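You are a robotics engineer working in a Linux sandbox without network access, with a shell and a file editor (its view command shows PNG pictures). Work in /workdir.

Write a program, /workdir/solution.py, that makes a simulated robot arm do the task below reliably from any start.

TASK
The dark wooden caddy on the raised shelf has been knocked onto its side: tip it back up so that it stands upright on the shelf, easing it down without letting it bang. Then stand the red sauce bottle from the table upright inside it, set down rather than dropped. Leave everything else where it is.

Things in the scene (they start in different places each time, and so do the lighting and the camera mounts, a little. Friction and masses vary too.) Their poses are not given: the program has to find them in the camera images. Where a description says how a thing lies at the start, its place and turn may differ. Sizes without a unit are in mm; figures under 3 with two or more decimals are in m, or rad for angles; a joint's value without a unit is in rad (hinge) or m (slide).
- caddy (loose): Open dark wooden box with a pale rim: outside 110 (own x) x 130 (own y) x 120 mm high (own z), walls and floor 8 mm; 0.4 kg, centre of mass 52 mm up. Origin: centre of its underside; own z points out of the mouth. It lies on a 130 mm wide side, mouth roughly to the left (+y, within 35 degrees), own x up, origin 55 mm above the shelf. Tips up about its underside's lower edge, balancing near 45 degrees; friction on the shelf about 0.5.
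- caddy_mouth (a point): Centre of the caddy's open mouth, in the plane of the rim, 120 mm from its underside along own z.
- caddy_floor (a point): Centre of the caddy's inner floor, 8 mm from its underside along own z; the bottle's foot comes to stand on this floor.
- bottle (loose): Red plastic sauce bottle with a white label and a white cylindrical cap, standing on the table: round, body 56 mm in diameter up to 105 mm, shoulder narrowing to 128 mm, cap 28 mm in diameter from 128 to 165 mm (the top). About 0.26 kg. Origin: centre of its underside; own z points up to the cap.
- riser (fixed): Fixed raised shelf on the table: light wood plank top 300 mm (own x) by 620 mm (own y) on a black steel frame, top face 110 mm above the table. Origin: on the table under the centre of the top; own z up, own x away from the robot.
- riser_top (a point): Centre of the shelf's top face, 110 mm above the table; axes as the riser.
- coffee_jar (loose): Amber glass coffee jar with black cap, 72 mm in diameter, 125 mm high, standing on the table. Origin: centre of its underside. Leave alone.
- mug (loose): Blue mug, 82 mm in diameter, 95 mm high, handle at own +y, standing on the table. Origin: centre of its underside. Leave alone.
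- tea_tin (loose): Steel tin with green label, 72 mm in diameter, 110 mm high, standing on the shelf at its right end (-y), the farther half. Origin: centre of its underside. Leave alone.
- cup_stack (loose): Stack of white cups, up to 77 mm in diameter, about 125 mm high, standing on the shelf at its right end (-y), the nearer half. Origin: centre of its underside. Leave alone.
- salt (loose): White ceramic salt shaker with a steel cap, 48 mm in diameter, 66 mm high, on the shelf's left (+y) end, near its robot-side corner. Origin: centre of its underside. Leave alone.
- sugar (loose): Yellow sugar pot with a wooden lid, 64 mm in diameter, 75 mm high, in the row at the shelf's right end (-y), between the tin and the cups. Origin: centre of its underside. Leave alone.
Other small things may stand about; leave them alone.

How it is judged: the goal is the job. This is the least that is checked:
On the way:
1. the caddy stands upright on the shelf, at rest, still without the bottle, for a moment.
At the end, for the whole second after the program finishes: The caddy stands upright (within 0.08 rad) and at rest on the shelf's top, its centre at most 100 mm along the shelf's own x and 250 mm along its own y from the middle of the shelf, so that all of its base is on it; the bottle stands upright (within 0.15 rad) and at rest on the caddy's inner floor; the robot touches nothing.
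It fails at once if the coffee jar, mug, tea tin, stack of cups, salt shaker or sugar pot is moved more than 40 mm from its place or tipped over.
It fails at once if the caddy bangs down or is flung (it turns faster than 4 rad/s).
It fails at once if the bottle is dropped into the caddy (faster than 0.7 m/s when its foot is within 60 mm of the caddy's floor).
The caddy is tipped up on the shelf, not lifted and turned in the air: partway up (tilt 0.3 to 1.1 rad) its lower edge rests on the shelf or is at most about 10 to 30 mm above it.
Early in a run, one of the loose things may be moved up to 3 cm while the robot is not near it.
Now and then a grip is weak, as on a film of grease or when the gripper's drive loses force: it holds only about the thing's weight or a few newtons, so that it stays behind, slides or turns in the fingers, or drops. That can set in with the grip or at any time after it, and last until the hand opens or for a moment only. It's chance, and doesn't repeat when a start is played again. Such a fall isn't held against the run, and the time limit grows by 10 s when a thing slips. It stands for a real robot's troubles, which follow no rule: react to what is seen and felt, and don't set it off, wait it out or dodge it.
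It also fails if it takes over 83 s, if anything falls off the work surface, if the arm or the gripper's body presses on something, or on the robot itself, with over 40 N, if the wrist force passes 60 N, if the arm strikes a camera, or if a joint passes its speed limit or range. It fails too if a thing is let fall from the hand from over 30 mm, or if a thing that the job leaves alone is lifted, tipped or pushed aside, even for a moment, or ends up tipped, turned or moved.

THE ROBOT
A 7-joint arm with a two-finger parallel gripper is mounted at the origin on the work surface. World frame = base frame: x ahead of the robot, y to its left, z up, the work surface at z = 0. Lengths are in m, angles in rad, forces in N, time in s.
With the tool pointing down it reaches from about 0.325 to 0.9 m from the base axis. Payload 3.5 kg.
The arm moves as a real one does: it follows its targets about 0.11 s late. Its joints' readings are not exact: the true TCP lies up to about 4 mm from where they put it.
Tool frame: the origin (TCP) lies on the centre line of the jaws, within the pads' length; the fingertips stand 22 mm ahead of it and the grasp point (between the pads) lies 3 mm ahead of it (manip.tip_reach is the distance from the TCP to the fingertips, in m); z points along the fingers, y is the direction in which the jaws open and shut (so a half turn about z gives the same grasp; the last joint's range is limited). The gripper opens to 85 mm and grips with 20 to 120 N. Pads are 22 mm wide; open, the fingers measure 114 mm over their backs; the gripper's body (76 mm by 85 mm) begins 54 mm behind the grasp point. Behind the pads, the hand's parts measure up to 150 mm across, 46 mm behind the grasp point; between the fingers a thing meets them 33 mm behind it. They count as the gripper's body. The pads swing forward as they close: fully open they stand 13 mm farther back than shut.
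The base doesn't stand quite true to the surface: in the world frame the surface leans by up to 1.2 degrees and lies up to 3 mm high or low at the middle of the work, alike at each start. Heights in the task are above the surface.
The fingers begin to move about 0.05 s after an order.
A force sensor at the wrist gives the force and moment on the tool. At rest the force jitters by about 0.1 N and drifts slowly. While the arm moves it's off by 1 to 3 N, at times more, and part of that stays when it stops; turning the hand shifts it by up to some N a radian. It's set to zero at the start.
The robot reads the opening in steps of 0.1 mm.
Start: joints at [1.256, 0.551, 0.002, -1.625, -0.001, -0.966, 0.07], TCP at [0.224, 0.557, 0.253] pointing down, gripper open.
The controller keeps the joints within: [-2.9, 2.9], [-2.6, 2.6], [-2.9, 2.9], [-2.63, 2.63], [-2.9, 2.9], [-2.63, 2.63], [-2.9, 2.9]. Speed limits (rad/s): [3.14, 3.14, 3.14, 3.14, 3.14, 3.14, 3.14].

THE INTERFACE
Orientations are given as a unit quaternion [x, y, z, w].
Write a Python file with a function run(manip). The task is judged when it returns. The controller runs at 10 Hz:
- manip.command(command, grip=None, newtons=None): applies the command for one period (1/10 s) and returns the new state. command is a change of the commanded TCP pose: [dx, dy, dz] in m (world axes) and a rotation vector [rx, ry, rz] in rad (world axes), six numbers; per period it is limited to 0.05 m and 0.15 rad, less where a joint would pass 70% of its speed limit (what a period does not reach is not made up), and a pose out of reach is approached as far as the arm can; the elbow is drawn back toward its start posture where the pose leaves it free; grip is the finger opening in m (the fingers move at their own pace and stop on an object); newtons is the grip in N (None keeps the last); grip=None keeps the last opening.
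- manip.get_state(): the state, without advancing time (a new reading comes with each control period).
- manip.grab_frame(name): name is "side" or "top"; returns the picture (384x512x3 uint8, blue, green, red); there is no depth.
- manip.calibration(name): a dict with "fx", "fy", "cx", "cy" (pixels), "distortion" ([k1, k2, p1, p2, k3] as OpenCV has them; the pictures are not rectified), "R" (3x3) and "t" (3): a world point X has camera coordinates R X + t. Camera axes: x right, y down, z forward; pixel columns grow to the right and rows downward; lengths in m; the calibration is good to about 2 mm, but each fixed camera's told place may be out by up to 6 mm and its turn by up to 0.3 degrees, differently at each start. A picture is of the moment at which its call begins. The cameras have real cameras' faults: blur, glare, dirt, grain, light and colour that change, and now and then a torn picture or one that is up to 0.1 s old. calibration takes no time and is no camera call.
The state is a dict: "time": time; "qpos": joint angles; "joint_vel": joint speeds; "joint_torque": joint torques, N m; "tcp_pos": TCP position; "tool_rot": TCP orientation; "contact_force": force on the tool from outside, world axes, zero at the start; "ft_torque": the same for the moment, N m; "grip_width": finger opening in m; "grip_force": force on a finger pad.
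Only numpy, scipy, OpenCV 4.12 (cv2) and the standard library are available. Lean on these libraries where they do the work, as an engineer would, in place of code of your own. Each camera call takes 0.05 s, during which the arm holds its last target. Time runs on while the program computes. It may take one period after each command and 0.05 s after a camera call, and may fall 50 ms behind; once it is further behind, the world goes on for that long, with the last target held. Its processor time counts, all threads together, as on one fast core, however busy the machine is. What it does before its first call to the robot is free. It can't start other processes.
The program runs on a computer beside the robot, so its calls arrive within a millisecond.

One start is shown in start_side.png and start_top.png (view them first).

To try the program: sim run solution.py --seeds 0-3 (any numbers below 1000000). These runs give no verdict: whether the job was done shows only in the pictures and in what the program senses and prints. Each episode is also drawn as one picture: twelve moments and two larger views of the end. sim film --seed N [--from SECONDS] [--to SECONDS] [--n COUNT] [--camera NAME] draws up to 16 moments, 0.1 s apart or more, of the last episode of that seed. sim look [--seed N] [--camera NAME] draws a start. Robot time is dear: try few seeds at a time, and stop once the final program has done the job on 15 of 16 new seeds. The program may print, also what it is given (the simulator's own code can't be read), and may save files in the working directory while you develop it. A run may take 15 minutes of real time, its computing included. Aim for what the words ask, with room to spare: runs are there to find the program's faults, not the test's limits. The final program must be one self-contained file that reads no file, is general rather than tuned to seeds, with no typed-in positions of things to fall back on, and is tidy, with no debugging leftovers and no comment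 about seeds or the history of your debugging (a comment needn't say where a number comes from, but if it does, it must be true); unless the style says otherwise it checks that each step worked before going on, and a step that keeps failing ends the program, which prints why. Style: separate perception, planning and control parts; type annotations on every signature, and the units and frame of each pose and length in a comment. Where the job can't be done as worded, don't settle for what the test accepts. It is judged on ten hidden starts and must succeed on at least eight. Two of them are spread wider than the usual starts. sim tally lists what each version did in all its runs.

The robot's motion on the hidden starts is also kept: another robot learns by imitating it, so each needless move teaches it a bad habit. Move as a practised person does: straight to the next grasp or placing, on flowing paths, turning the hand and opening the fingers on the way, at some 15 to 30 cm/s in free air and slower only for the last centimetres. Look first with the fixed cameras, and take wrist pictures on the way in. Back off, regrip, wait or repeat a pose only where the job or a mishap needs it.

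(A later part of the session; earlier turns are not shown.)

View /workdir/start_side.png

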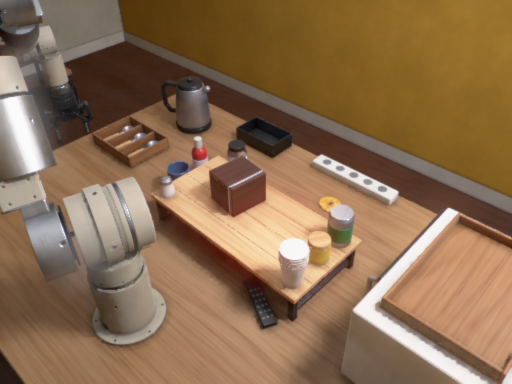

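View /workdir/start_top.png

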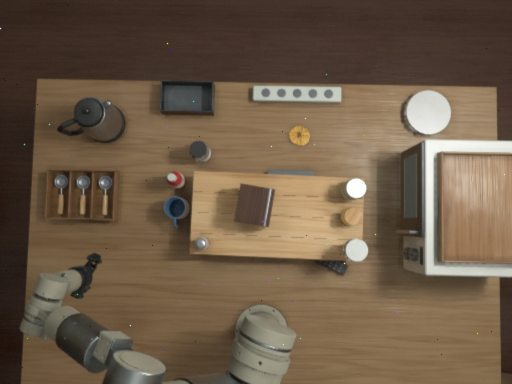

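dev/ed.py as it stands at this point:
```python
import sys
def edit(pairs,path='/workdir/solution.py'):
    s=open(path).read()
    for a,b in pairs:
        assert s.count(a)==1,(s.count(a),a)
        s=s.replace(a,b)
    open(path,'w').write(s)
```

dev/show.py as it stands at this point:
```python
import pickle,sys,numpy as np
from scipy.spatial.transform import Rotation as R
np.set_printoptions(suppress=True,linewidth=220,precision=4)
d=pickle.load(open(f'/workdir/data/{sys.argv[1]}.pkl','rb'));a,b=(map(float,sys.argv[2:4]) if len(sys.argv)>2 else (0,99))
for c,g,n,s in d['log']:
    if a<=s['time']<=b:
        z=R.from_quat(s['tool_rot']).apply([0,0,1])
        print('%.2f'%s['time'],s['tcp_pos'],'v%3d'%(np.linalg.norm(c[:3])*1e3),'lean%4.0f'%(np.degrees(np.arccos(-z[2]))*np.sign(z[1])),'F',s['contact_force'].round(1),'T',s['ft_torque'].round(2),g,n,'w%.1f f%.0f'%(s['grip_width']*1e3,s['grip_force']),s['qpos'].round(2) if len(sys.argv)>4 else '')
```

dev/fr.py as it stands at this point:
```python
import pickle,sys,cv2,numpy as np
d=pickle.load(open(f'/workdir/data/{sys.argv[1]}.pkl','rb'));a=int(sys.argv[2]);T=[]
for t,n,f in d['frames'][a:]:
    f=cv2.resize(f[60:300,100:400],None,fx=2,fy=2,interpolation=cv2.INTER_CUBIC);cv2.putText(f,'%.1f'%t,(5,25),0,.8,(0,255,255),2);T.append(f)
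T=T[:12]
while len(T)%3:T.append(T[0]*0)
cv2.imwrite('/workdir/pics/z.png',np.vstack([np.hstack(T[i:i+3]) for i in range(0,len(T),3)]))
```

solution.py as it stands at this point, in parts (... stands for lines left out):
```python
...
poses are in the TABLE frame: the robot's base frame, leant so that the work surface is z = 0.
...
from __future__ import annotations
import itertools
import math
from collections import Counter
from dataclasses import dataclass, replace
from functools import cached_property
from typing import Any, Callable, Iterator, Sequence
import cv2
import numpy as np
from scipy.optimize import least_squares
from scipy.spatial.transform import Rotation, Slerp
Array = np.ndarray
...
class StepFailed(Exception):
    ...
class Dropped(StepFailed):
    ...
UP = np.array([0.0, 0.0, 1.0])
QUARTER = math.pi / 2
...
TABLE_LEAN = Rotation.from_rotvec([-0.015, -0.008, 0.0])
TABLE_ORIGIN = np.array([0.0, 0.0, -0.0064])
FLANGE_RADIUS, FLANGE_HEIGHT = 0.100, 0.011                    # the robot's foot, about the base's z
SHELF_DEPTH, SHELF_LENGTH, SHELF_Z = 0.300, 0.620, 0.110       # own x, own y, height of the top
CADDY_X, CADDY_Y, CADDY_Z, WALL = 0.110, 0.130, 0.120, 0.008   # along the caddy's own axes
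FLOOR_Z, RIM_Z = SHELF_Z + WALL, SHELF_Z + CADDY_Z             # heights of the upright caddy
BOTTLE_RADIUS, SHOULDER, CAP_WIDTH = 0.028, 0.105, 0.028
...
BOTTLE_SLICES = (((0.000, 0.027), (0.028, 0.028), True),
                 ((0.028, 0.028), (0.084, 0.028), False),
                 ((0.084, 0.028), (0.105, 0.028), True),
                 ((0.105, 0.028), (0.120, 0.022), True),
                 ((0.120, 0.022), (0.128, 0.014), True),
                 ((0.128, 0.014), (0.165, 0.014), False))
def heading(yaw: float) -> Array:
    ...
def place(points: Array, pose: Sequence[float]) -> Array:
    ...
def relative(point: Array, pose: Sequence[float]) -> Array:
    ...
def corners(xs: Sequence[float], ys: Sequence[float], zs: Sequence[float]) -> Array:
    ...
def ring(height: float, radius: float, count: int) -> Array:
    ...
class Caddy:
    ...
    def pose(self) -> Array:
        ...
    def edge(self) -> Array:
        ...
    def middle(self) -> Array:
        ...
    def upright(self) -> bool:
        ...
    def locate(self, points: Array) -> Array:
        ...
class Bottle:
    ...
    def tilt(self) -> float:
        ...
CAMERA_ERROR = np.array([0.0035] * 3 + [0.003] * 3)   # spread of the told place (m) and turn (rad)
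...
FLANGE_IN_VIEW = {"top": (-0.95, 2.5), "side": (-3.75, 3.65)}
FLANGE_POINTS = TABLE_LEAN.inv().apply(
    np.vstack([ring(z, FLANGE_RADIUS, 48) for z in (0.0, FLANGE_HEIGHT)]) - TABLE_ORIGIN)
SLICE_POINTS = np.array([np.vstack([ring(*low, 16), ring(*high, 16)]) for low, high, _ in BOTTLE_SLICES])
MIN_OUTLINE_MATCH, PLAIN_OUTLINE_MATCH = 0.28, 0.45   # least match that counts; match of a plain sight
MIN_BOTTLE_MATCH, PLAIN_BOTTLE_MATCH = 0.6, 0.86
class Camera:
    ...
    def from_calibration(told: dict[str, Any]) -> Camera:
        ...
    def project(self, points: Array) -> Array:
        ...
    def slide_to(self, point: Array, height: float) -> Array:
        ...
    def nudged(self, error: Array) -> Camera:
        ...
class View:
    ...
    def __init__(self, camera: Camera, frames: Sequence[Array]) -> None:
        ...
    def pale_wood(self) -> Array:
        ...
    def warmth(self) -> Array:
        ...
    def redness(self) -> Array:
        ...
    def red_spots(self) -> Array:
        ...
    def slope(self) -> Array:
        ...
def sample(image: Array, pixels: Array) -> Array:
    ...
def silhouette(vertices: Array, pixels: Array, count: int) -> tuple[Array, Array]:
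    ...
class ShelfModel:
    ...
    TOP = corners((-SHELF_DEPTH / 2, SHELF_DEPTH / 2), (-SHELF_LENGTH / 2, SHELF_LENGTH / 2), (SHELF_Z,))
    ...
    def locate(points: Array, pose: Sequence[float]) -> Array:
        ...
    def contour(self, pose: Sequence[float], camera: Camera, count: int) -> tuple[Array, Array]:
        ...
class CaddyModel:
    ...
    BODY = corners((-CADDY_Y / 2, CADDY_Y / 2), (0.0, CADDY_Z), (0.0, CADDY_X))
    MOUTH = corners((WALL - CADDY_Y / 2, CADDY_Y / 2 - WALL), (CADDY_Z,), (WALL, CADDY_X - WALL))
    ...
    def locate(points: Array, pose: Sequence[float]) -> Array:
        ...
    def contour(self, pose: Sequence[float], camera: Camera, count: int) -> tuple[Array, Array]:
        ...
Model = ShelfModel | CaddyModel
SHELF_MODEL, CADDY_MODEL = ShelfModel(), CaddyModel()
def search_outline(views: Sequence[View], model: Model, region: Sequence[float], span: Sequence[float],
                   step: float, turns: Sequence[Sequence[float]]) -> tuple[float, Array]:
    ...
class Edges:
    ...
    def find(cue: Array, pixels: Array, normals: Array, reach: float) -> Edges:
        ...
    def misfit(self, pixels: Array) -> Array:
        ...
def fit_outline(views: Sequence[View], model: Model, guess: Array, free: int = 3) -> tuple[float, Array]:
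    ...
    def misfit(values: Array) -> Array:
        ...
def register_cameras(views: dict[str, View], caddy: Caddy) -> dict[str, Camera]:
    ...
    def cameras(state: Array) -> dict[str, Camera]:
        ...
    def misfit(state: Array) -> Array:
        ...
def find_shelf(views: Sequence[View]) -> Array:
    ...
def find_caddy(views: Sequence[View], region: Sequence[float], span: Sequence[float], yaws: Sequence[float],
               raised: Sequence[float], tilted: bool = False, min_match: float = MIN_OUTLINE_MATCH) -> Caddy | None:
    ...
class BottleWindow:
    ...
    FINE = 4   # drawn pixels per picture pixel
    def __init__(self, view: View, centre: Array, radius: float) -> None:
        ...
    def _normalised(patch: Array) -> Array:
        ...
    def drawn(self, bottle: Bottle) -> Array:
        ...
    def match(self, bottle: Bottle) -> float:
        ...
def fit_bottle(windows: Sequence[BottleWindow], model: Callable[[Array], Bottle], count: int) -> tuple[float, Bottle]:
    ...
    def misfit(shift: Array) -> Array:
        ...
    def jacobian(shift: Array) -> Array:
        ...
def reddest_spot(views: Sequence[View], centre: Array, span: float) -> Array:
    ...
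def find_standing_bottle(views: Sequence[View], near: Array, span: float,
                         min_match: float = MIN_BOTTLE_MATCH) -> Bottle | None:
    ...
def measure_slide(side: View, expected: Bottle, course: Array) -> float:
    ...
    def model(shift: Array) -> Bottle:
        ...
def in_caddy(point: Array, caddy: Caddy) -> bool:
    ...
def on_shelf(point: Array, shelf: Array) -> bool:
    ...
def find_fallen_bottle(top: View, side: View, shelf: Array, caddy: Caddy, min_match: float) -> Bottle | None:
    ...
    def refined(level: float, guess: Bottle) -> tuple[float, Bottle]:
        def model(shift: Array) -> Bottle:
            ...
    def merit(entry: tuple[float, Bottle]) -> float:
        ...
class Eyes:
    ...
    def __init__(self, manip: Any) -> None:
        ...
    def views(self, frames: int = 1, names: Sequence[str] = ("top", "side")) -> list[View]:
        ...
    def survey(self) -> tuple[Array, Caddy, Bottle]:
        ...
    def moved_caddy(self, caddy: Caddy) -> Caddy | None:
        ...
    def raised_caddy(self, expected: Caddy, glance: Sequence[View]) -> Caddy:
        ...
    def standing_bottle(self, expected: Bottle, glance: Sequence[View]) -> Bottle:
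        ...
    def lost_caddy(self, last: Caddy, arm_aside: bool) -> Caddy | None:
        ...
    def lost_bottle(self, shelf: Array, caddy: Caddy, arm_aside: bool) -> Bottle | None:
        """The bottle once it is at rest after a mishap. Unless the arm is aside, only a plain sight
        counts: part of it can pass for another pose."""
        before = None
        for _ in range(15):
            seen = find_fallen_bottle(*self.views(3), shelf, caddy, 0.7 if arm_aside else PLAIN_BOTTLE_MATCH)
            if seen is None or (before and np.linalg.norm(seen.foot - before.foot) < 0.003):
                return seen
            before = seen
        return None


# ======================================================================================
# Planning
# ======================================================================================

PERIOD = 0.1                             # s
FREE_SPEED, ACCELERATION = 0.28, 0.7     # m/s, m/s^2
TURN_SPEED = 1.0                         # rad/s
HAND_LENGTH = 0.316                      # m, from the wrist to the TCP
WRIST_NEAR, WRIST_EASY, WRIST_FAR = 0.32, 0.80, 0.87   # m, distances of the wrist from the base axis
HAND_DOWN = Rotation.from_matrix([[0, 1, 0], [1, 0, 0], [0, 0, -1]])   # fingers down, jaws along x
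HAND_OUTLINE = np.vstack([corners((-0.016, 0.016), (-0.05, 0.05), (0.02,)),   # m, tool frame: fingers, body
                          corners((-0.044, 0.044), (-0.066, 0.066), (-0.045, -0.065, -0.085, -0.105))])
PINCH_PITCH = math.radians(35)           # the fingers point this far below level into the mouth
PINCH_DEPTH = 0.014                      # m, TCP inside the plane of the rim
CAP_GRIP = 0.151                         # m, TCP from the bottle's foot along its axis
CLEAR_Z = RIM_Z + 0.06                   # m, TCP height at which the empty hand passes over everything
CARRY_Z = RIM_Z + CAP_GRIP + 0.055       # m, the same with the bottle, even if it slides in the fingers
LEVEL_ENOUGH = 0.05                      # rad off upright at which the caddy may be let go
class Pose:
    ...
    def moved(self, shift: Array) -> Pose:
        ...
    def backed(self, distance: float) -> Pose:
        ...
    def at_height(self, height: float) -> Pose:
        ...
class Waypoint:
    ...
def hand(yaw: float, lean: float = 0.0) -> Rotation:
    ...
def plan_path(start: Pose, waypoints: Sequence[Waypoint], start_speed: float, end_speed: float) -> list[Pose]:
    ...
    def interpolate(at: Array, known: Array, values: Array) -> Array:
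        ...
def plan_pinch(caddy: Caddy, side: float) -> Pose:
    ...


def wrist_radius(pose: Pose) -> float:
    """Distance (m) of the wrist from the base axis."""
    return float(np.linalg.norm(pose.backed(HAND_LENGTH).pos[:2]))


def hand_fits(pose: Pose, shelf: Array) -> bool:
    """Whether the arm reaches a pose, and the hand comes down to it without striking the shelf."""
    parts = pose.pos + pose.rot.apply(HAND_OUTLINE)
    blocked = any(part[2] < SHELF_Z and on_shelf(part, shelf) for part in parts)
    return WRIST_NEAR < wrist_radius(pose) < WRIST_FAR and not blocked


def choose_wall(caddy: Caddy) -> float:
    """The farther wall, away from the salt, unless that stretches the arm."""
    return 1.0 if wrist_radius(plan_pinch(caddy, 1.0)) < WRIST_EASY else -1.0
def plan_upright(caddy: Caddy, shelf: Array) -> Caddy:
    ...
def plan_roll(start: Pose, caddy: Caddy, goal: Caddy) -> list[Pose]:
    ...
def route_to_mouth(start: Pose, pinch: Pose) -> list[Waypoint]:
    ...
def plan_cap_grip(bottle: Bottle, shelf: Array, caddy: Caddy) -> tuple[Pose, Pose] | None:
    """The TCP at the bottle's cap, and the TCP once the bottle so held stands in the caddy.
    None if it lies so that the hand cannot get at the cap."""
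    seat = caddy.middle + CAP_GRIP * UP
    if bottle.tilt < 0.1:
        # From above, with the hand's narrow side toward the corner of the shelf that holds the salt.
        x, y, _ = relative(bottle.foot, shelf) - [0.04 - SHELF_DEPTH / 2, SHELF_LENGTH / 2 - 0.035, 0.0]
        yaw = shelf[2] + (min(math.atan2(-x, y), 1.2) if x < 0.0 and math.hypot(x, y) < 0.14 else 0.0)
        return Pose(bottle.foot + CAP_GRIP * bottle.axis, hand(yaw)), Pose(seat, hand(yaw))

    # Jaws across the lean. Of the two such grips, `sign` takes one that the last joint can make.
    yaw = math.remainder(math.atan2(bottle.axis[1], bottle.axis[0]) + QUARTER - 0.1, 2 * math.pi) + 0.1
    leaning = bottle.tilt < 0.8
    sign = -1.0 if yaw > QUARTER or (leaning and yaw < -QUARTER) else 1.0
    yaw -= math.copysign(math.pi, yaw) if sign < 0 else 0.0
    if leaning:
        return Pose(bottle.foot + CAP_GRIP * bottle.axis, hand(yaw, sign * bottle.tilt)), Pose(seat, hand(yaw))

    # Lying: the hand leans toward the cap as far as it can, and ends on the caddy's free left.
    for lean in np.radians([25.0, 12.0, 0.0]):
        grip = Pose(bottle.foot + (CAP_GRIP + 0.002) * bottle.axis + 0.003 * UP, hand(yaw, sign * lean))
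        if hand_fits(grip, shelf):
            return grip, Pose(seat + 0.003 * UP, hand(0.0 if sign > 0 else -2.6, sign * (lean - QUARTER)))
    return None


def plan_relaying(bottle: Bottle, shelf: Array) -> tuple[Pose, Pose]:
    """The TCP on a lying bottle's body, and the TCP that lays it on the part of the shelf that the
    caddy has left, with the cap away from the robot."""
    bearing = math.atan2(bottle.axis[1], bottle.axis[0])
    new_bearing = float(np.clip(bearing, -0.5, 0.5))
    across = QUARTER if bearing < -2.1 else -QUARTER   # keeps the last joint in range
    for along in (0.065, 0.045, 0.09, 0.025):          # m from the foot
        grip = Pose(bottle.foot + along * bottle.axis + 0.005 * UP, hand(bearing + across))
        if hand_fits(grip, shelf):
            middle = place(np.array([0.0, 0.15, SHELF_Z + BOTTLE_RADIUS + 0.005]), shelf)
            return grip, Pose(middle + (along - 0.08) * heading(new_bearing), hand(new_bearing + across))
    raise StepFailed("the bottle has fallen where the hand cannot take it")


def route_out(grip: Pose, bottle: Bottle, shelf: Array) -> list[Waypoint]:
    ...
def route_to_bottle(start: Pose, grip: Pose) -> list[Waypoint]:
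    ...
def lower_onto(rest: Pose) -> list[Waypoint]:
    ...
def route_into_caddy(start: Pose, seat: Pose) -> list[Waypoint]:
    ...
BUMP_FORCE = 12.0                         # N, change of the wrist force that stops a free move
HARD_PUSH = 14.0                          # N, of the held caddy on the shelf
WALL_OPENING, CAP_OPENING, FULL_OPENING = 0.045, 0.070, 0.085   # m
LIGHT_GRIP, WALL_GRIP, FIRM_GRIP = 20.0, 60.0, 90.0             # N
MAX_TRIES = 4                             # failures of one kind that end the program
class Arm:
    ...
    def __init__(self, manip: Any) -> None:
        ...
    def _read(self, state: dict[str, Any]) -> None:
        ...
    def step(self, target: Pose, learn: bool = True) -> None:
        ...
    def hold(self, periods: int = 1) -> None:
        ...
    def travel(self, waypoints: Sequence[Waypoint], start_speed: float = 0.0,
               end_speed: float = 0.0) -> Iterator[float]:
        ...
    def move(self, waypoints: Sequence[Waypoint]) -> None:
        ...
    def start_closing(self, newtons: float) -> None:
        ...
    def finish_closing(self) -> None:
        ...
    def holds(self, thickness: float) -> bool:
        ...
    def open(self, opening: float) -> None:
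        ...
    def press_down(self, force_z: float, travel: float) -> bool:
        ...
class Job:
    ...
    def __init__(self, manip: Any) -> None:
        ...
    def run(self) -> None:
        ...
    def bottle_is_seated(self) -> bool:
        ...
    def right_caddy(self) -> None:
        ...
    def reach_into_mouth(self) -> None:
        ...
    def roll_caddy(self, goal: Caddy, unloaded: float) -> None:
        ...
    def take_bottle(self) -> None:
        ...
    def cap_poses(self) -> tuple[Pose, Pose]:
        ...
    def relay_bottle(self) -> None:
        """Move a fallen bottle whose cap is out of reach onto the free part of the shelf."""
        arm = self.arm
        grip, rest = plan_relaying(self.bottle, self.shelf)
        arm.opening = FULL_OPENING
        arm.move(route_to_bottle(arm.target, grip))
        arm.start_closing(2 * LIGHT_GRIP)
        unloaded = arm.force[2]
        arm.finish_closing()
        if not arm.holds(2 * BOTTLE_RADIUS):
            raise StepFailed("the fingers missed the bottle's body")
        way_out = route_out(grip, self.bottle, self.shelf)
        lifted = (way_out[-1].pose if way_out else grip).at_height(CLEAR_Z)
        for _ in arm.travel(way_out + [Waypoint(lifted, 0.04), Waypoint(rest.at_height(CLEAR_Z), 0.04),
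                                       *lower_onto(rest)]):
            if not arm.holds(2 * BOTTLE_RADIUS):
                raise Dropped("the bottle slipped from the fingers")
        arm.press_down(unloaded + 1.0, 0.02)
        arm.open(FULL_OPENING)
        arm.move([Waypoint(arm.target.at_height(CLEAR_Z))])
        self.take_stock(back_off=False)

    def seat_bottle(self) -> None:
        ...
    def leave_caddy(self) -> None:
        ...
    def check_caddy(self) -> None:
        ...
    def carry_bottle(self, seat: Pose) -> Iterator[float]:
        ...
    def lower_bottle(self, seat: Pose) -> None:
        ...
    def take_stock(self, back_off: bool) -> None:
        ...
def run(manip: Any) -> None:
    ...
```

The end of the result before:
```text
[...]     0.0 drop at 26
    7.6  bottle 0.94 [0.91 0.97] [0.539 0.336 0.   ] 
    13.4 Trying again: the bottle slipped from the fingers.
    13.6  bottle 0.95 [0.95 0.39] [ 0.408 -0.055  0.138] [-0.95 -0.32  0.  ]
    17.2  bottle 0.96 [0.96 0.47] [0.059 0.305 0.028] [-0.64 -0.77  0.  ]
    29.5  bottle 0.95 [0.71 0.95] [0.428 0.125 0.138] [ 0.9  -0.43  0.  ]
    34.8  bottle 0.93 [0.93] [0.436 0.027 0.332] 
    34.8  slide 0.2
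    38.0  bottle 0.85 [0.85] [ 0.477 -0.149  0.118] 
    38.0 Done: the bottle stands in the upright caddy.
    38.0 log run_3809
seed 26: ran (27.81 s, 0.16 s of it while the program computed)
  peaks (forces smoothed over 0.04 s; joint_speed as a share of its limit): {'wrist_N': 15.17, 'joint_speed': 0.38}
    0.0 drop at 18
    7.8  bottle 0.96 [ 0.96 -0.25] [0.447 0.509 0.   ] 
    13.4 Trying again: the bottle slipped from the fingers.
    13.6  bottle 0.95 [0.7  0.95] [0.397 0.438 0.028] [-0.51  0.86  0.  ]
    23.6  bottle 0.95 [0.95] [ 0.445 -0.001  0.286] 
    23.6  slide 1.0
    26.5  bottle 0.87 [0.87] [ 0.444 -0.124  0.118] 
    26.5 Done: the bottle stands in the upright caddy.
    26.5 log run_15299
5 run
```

```bash
cd /workdir/dev; cat > e6.py <<'E'
from ed import edit
edit([
('''def hand_fits(pose: Pose, shelf: Array) -> bool:
    """Whether the arm reaches a pose, and the hand comes down to it without striking the shelf."""
    parts = pose.pos + pose.rot.apply(HAND_OUTLINE)
    blocked = any(part[2] < SHELF_Z and on_shelf(part, shelf) for part in parts)
''','''def hand_fits(pose: Pose, shelf: Array, caddy: Caddy) -> bool:
    """Whether the arm reaches a pose, and the hand comes down to it clear of the shelf and the caddy."""
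    blocked = any((part[2] < SHELF_Z and on_shelf(part, shelf)) or (part[2] < RIM_Z and in_caddy(part, caddy))
                  for part in pose.pos + pose.rot.apply(HAND_OUTLINE))
'''),
('''        if hand_fits(grip, shelf):
            return''','''        if hand_fits(grip, shelf, caddy):
            return'''),
('''        if hand_fits(grip, shelf):
            middle = place(np.array([0.0, 0.15,''','''        if hand_fits(grip, shelf, caddy):
            middle = place(np.array([0.0, 0.175,'''),
('def plan_relaying(bottle: Bottle, shelf: Array)','def plan_relaying(bottle: Bottle, shelf: Array, caddy: Caddy)'),
('plan_relaying(self.bottle, self.shelf)','plan_relaying(self.bottle, self.shelf, self.caddy)'),
('np.clip(bearing, -0.5, 0.5)','np.clip(bearing, -0.2, 0.5)'),
('0.7 if arm_aside','0.78 if arm_aside'),
('''(-0.044, 0.044), (-0.066, 0.066), (-0.045''','''(-0.044, 0.044), (-0.07, 0.0, 0.07), (-0.045'''),
])
E
python3 e6.py; cat > faultC.py <<'E'

# caddy let go during the roll
import random
_cmd=_Rec.command
def _c(s,c,grip=None,newtons=None):
    if not hasattr(s,'k'):
        s.k=0; s.start=random.SystemRandom().choice([10,13,16,19,28,31]); print('let go at',s.start)
    if grip==0.0:
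        s.k+=1
        if s.start<=s.k<s.start+2: grip=0.02
    return _cmd(s,c,grip,newtons)
_Rec.command=_c
E
cd ..; cat solution.py dev/wrap.py dev/faultC.py > dev/try.py; sim run dev/try.py --seeds 27-30 > dev/out.txt; grep -v -e printed -e '0\.0  ' dev/out.txt
```

```text
seed 27: ran (34.55 s, 0.05 s of it while the program computed)
  peaks (forces smoothed over 0.04 s; joint_speed as a share of its limit): {'wrist_N': 46.31, 'joint_speed': 0.52}
    0.0 let go at 13
    3.0  caddy 1 0.42 [ 0.56  -0.081 -0.378  0.   ]
    5.2 Trying again: the caddy slipped from the fingers.
    6.0  caddy 2 0.37 [ 0.554 -0.091 -0.484  0.   ]
    9.5  caddy 2 0.47 [ 0.554 -0.091 -0.483  0.   ]
    12.1  caddy 1 0.40 [ 0.554 -0.091 -0.472  0.   ]
    15.9  caddy 2 0.38 [ 0.55  -0.104 -0.508  1.209]
    15.9  caddy 2 0.36 [ 0.53  -0.132 -0.564  0.65 ]
    15.9 The caddy does not stand flat yet; rolling it on.
    19.4  caddy 2 0.29 [ 0.541 -0.112 -0.52   1.783]
    19.4  caddy 2 0.42 [ 0.54  -0.108 -0.5    1.889]
    19.4 The caddy does not stand flat yet; rolling it on.
    21.6  caddy 2 0.52 [ 0.538 -0.111 -0.492  1.475]
    21.6  caddy 2 0.52 [ 0.538 -0.11  -0.49   1.477]
    21.6 The caddy does not stand flat yet; rolling it on.
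    23.2  caddy 2 0.45 [ 0.541 -0.105 -0.478  1.642]
    23.2  caddy 2 0.46 [ 0.536 -0.117 -0.506  1.533]
    23.9  bottle 0.95 [0.95 0.95] [0.52  0.307 0.   ] 
    26.9  caddy 2 0.69 [ 0.541 -0.11  -0.476  1.571]
    26.9  caddy 2 0.70 [ 0.541 -0.11  -0.476  1.571]
    29.9  bottle 0.93 [0.93] [ 0.516 -0.027  0.291] 
    29.9  slide -5.2
    33.2  bottle 0.86 [0.86] [ 0.523 -0.154  0.118] 
    33.2 Done: the bottle stands in the upright caddy.
    33.2 log run_65282
seed 28: ran (22.95 s, 0.15 s of it while the program computed)
  peaks (forces smoothed over 0.04 s; joint_speed as a share of its limit): {'wrist_N': 15.36, 'joint_speed': 0.35}
    0.0 let go at 13
    2.9  caddy 1 0.65 [ 0.571 -0.093  0.203  0.   ]
    5.0 Trying again: the caddy slipped from the fingers.
    5.8  caddy 2 0.60 [ 0.574 -0.101  0.176  0.   ]
    6.2  caddy 1 0.50 [ 0.574 -0.101  0.171  0.   ]
    11.4  caddy 2 0.58 [ 0.575 -0.103  0.183  1.596]
    11.8  bottle 0.95 [0.95 0.31] [0.49  0.387 0.   ] 
    15.2  caddy 2 0.69 [ 0.575 -0.103  0.184  1.571]
    18.4  bottle 0.96 [0.96] [ 0.567 -0.053  0.291] 
    18.4  slide -6.3
    21.6  bottle 0.94 [0.94] [ 0.592 -0.158  0.118] 
    21.6 Done: the bottle stands in the upright caddy.
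    21.6 log run_33755
seed 29: ran (27.42 s, 0.12 s of it while the program computed)
  peaks (forces smoothed over 0.04 s; joint_speed as a share of its limit): {'wrist_N': 16.53, 'joint_speed': 0.39}
    0.0 let go at 19
    2.6  caddy 1 0.66 [ 0.445 -0.055 -0.237  0.   ]
    5.4 Trying again: the caddy slipped from the fingers.
    6.2  caddy 2 0.44 [ 0.444 -0.068 -0.27   0.   ]
    9.3  caddy 2 0.70 [ 0.45  -0.042 -0.27   0.   ]
    11.8  caddy 1 0.65 [ 0.451 -0.042 -0.26   0.   ]
    16.4  caddy 2 0.62 [ 0.451 -0.047 -0.259  1.555]
    16.7  bottle 0.90 [0.93 0.87] [0.472 0.413 0.   ] 
    20.1  caddy 2 0.71 [ 0.451 -0.045 -0.265  1.571]
    23.0  bottle 0.93 [0.93] [0.445 0.01  0.292] 
    23.0  slide -7.2
    26.1  bottle 0.92 [0.92] [ 0.444 -0.095  0.118] 
    26.1 Done: the bottle stands in the upright caddy.
    26.1 log run_98385
seed 30: ran (26.87 s, 0.07 s of it while the program computed)
  peaks (forces smoothed over 0.04 s; joint_speed as a share of its limit): {'wrist_N': 11.6, 'joint_speed': 0.37}
    0.0 let go at 16
    2.7  caddy 1 0.68 [ 0.586 -0.056 -0.418  0.   ]
    5.1 Trying again: the caddy slipped from the fingers.
    5.9  caddy 2 0.42 [ 0.588 -0.063 -0.323  0.   ]
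    9.0  caddy 2 0.55 [ 0.588 -0.061 -0.327  0.   ]
    11.6  caddy 1 0.66 [ 0.588 -0.061 -0.328  0.   ]
    16.2  caddy 2 0.55 [ 0.586 -0.066 -0.326  1.549]
    16.5  bottle 0.96 [0.95 0.98] [0.491 0.422 0.   ] 
    19.8  caddy 2 0.70 [ 0.587 -0.064 -0.322  1.571]
    22.8  bottle 0.94 [0.94] [0.552 0.009 0.286] 
    22.8  slide -1.2
    25.5  bottle 0.90 [0.9] [ 0.58  -0.113  0.118] 
    25.5 Done: the bottle stands in the upright caddy.
    25.5 log run_99023
seed 27 drawn, picture: /workdir/pics/film_61_27.png
seed 28 drawn, picture: /workdir/pics/film_61_28.png
seed 29 drawn, picture: /workdir/pics/film_61_29.png
seed 30 drawn, picture: /workdir/pics/film_61_30.png
4 run
```

```bash
cd /workdir/dev; cat > fr2.py <<'E'
import pickle,sys,cv2,numpy as np
d=pickle.load(open(f'/workdir/data/{sys.argv[1]}.pkl','rb'));T=[];seen=set()
for t,n,f in d['frames']:
    if (t,n) in seen or not any(abs(t-float(a))<.06 for a in sys.argv[2:]): continue
    seen.add((t,n))
    f=cv2.resize(f[110:250,210:350],None,fx=3.5,fy=3.5,interpolation=cv2.INTER_CUBIC);cv2.putText(f,'%.1f'%t,(5,25),0,.8,(0,255,255),2);T.append(f)
while len(T)%4:T.append(T[0]*0)
cv2.imwrite('/workdir/pics/z.png',np.vstack([np.hstack(T[i:i+4]) for i in range(0,len(T),4)]))
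E
python3 fr2.py run_65282 0 15.9 19.4 21.6 23.2 26.9; python3 show.py run_65282 13 19.5
```

View /workdir/pics/z.png

```text
13.05 [0.5481 0.0332 0.1654] v  0 lean -56 F [-0.6 -0.6 -0.1] T [ 0.58 -0.26  0.01] 0.02 60.0 w39.1 f0 
13.15 [0.5484 0.0331 0.1648] v  0 lean -56 F [-0.1 -0.2 -0.1] T [ 0.59 -0.28  0.02] 0.0 60.0 w24.3 f0 
13.25 [0.5479 0.0328 0.1647] v  0 lean -56 F [-1.5  0.3  0.4] T [ 0.59 -0.2  -0.09] 0.0 60.0 w9.2 f0 
13.35 [0.548  0.0327 0.1647] v  0 lean -56 F [ 0.1 -0.3  0.3] T [ 0.52 -0.28  0.02] 0.0 60.0 w7.2 f59 
13.45 [0.548  0.0327 0.1647] v  0 lean -56 F [ 0.  -0.5  1.4] T [ 0.34 -0.25  0.07] 0.0 60.0 w7.2 f60 
13.55 [0.5478 0.0327 0.1644] v  1 lean -55 F [ 0.5 -0.7  1.3] T [ 0.35 -0.32  0.12] 0.0 60.0 w7.8 f18 
13.65 [0.5472 0.0331 0.1646] v  2 lean -55 F [ 0.7 -0.3 -0.9] T [ 0.61 -0.51  0.17] 0.0 60.0 w7.9 f8 
13.75 [0.5465 0.033  0.1673] v  3 lean -53 F [-0.1  0.4 -1.8] T [ 0.75 -0.45  0.07] 0.0 60.0 w7.2 f62 
13.85 [0.5458 0.0314 0.1707] v  4 lean -52 F [ 0.1 -0.  -3. ] T [ 1.11 -0.41  0.05] 0.0 60.0 w7.2 f62 
13.95 [0.5449 0.0291 0.1744] v  4 lean -50 F [ 0.1  0.3 -3.6] T [ 1.32 -0.38  0.05] 0.0 60.0 w7.2 f62 
14.05 [0.5436 0.0262 0.1782] v  4 lean -48 F [ 0.2 -0.4 -3.8] T [ 1.24 -0.38  0.02] 0.0 60.0 w7.2 f62 
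14.15 [0.5421 0.0232 0.1822] v  5 lean -45 F [-0.4 -0.  -2.9] T [ 1.08 -0.35  0.  ] 0.0 60.0 w7.2 f62 
14.25 [0.5403 0.0197 0.1865] v  6 lean -42 F [ 0.   0.3 -2. ] T [ 0.89 -0.34  0.02] 0.0 60.0 w7.2 f62 
14.35 [0.5381 0.0156 0.1911] v  6 lean -39 F [0.2 1.  0.2] T [ 0.66 -0.2  -0.  ] 0.0 60.0 w7.2 f62 
14.45 [0.5357 0.0108 0.1959] v  7 lean -36 F [-0.2  1.6  1.5] T [ 0.47 -0.06 -0.02] 0.0 60.0 w7.2 f62 
14.55 [0.5329 0.005  0.2008] v  7 lean -32 F [0.2 1.  1.4] T [ 0.46 -0.05  0.02] 0.0 60.0 w7.2 f62 
14.65 [ 0.5299 -0.0009  0.2055] v  7 lean -28 F [0.6 1.2 2.6] T [ 0.31 -0.01  0.02] 0.0 60.0 w7.2 f63 
14.75 [ 0.5267 -0.0067  0.21  ] v  7 lean -24 F [0.5 1.6 5.8] T [0.15 0.04 0.  ] 0.0 60.0 w7.2 f63 
14.85 [ 0.5233 -0.013   0.2141] v  8 lean -20 F [-0.3  2.2  5.8] T [0.   0.09 0.01] 0.0 60.0 w7.2 f63 
14.95 [ 0.5197 -0.0197  0.2178] v  8 lean -16 F [-0.1  2.   7.1] T [-0.03  0.07 -0.01] 0.0 60.0 w7.2 f63 
15.05 [ 0.5159 -0.0266  0.221 ] v  8 lean -12 F [0.5 1.3 8.7] T [-0.07  0.04  0.  ] 0.0 60.0 w7.2 f63 
15.15 [ 0.512  -0.0339  0.2237] v  8 lean  -8 F [-0.4  0.8  8.4] T [-0.07 -0.05  0.02] 0.0 60.0 w7.2 f63 
15.25 [ 0.508  -0.0413  0.2258] v  8 lean  -4 F [1.  1.  5.4] T [ 0.02 -0.26  0.07] 0.0 60.0 w7.2 f63 
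15.35 [ 0.504  -0.0487  0.2273] v  8 lean  -1 F [1.9 0.1 3.7] T [ 0.12 -0.37  0.03] 0.0 60.0 w7.2 f63 
15.45 [ 0.4999 -0.056   0.2281] v  8 lean   4 F [2.1 1.  3.7] T [ 0.21 -0.38  0.02] 0.0 60.0 w7.2 f63 
15.55 [ 0.4962 -0.0631  0.2284] v  7 lean   8 F [0.7 0.9 5.7] T [ 0.4  -0.39  0.02] 0.0 60.0 w7.2 f63 
15.65 [ 0.4927 -0.07    0.2281] v  7 lean  12 F [-0.   1.   9.8] T [ 0.66 -0.42  0.04] 0.0 60.0 w7.2 f63 
15.75 [ 0.4895 -0.0767  0.2274] v  7 lean  15 F [-0.6  1.3 14.3] T [ 1.11 -0.28  0.12] 0.0 60.0 w7.2 f64 
15.85 [ 0.4864 -0.0833  0.2263] v  0 lean  18 F [-2.2 -0.3 17.9] T [ 1.69 -0.51  0.25] 0.0 60.0 w7.2 f65 
15.95 [ 0.4858 -0.0844  0.2263] v  1 lean  19 F [1.2 1.4 3.8] T [ 0.61 -0.44 -0.06] 0.0 60.0 w7.2 f63 
16.45 [ 0.486  -0.0827  0.2262] v  0 lean  19 F [-1.9 -3.  12. ] T [-0.16  0.06 -0.11] 0.0 60.0 w7.2 f64 
16.55 [ 0.486  -0.082   0.2261] v  1 lean  19 F [ 0.5 -1.4  4.4] T [-0.21 -0.19 -0.15] 0.0 60.0 w7.2 f63 
16.65 [ 0.4844 -0.0827  0.2261] v  2 lean  20 F [ 0.1 -0.2 -2.2] T [-0.25  0.31 -0.04] 0.0 60.0 w7.2 f62 
16.75 [ 0.4826 -0.0843  0.2258] v  3 lean  21 F [-0.1  1.  -4. ] T [-0.29  0.43 -0.01] 0.0 60.0 w7.2 f62 
16.85 [ 0.4808 -0.0873  0.2261] v  4 lean  23 F [ 0.5  0.5 -4.3] T [-0.36  0.48 -0.01] 0.0 60.0 w7.2 f62 
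16.95 [ 0.479  -0.0911  0.2265] v  4 lean  24 F [-0.6  0.5 -3.9] T [-0.39  0.53 -0.  ] 0.0 60.0 w7.2 f62 
17.05 [ 0.4768 -0.0954  0.2264] v  5 lean  27 F [-0.4 -0.2 -3.5] T [-0.46  0.55 -0.01] 0.0 60.0 w7.2 f62 
17.15 [ 0.4743 -0.1     0.2259] v  5 lean  29 F [-0.   0.6 -4.3] T [-0.5   0.57 -0.03] 0.0 60.0 w7.2 f62 
17.25 [ 0.4715 -0.105   0.225 ] v  6 lean  32 F [-0.6  0.7 -3.5] T [-0.55  0.61 -0.01] 0.0 60.0 w7.2 f62 
17.35 [ 0.4684 -0.1103  0.2237] v  6 lean  35 F [-0.5 -0.5 -3.1] T [-0.63  0.67 -0.03] 0.0 60.0 w7.2 f62 
17.45 [ 0.4652 -0.1158  0.2219] v  6 lean  38 F [-0.3  0.1 -3.3] T [-0.68  0.7  -0.03] 0.0 60.0 w7.2 f62 
17.55 [ 0.462  -0.1214  0.2198] v  6 lean  41 F [ 0.7  0.4 -3.5] T [-0.76  0.75 -0.02] 0.0 60.0 w7.2 f62 
17.65 [ 0.4594 -0.1253  0.2201] v  6 lean  44 F [-0.4  0.1 19.6] T [ 1.13 -0.46  0.06] 0.0 60.0 w7.2 f64 
17.75 [ 0.4578 -0.1277  0.2205] v  0 lean  48 F [ 2.7  6.1 36.4] T [ 4.05 -2.36  0.22] 0.0 60.0 w7.2 f65 
17.85 [ 0.4573 -0.1284  0.2208] v  1 lean  48 F [ 0.8  4.2 31.7] T [ 2.97 -1.6   0.14] 0.0 60.0 w7.2 f65 
17.95 [ 0.457  -0.1286  0.221 ] v  1 lean  48 F [ 1.6  4.5 18.2] T [ 1.96 -1.    0.09] 0.0 60.0 w7.2 f64 
18.05 [ 0.4566 -0.1294  0.2211] v  1 lean  48 F [1.9 2.9 8.8] T [ 0.86 -0.33 -0.  ] 0.0 60.0 w7.2 f63 
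18.15 [ 0.4554 -0.1304  0.2214] v  6 lean  48 F [ 0.5  1.6 -0.6] T [-0.47  0.65  0.03] 0.0 60.0 w7.2 f62 
18.25 [ 0.4531 -0.1342  0.2224] v  6 lean  51 F [-1.5 -0.3 25.8] T [ 1.73 -0.81  0.08] 0.0 60.0 w7.2 f65 
18.35 [ 0.4515 -0.1372  0.2225] v  0 lean  54 F [ 1.   4.  46.2] T [ 4.6 -3.   0.1] 0.0 60.0 w7.2 f66 
18.45 [ 0.4511 -0.1379  0.2226] v  1 lean  55 F [ 1.9  4.  37.6] T [ 4.05 -2.48  0.09] 0.0 60.0 w7.2 f66 
18.55 [ 0.4509 -0.1383  0.2228] v  1 lean  55 F [ 3.1  5.8 24.2] T [ 3.09 -1.79  0.09] 0.0 60.0 w7.2 f64 
18.65 [ 0.4505 -0.1389  0.2229] v  1 lean  54 F [ 2.8  4.6 16.7] T [ 1.98 -1.18  0.01] 0.0 60.0 w7.2 f64 
18.75 [ 0.45   -0.1402  0.2229] v  0 lean  54 F [ 2.2  3.3 10.7] T [ 1.13 -0.58 -0.03] 0.0 60.0 w7.2 f63 
18.85 [ 0.4491 -0.141   0.2231] v  6 lean  54 F [1.1 2.5 1.9] T [-0.09  0.36  0.02] 0.0 60.0 w7.2 f63 
18.95 [ 0.4467 -0.1447  0.2237] v  5 lean  57 F [-1.7 -0.8 27.3] T [ 2.05 -1.08  0.07] 0.0 60.0 w7.2 f65 
19.05 [ 0.4452 -0.1477  0.2236] v  0 lean  60 F [ 1.1  1.3 44.6] T [ 4.91 -3.16  0.08] 0.0 60.0 w7.2 f66 
19.15 [ 0.4446 -0.1485  0.2238] v  1 lean  61 F [-0.4  0.7 40. ] T [ 4.16 -2.64  0.05] 0.0 60.0 w7.2 f66 
19.25 [ 0.4446 -0.1489  0.2239] v  1 lean  60 F [ 1.5  3.7 27.1] T [ 3.23 -1.92  0.08] 0.0 60.0 w7.2 f65 
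19.35 [ 0.4444 -0.1492  0.2241] v  1 lean  60 F [ 3.   5.3 18. ] T [ 2.4  -1.44  0.03] 0.0 60.0 w7.2 f64 
19.45 [ 0.4439 -0.1501  0.2242] v  1 lean  60 F [ 2.   3.9 12.5] T [ 1.54 -0.85 -0.02] 0.0 60.0 w7.2 f64
```

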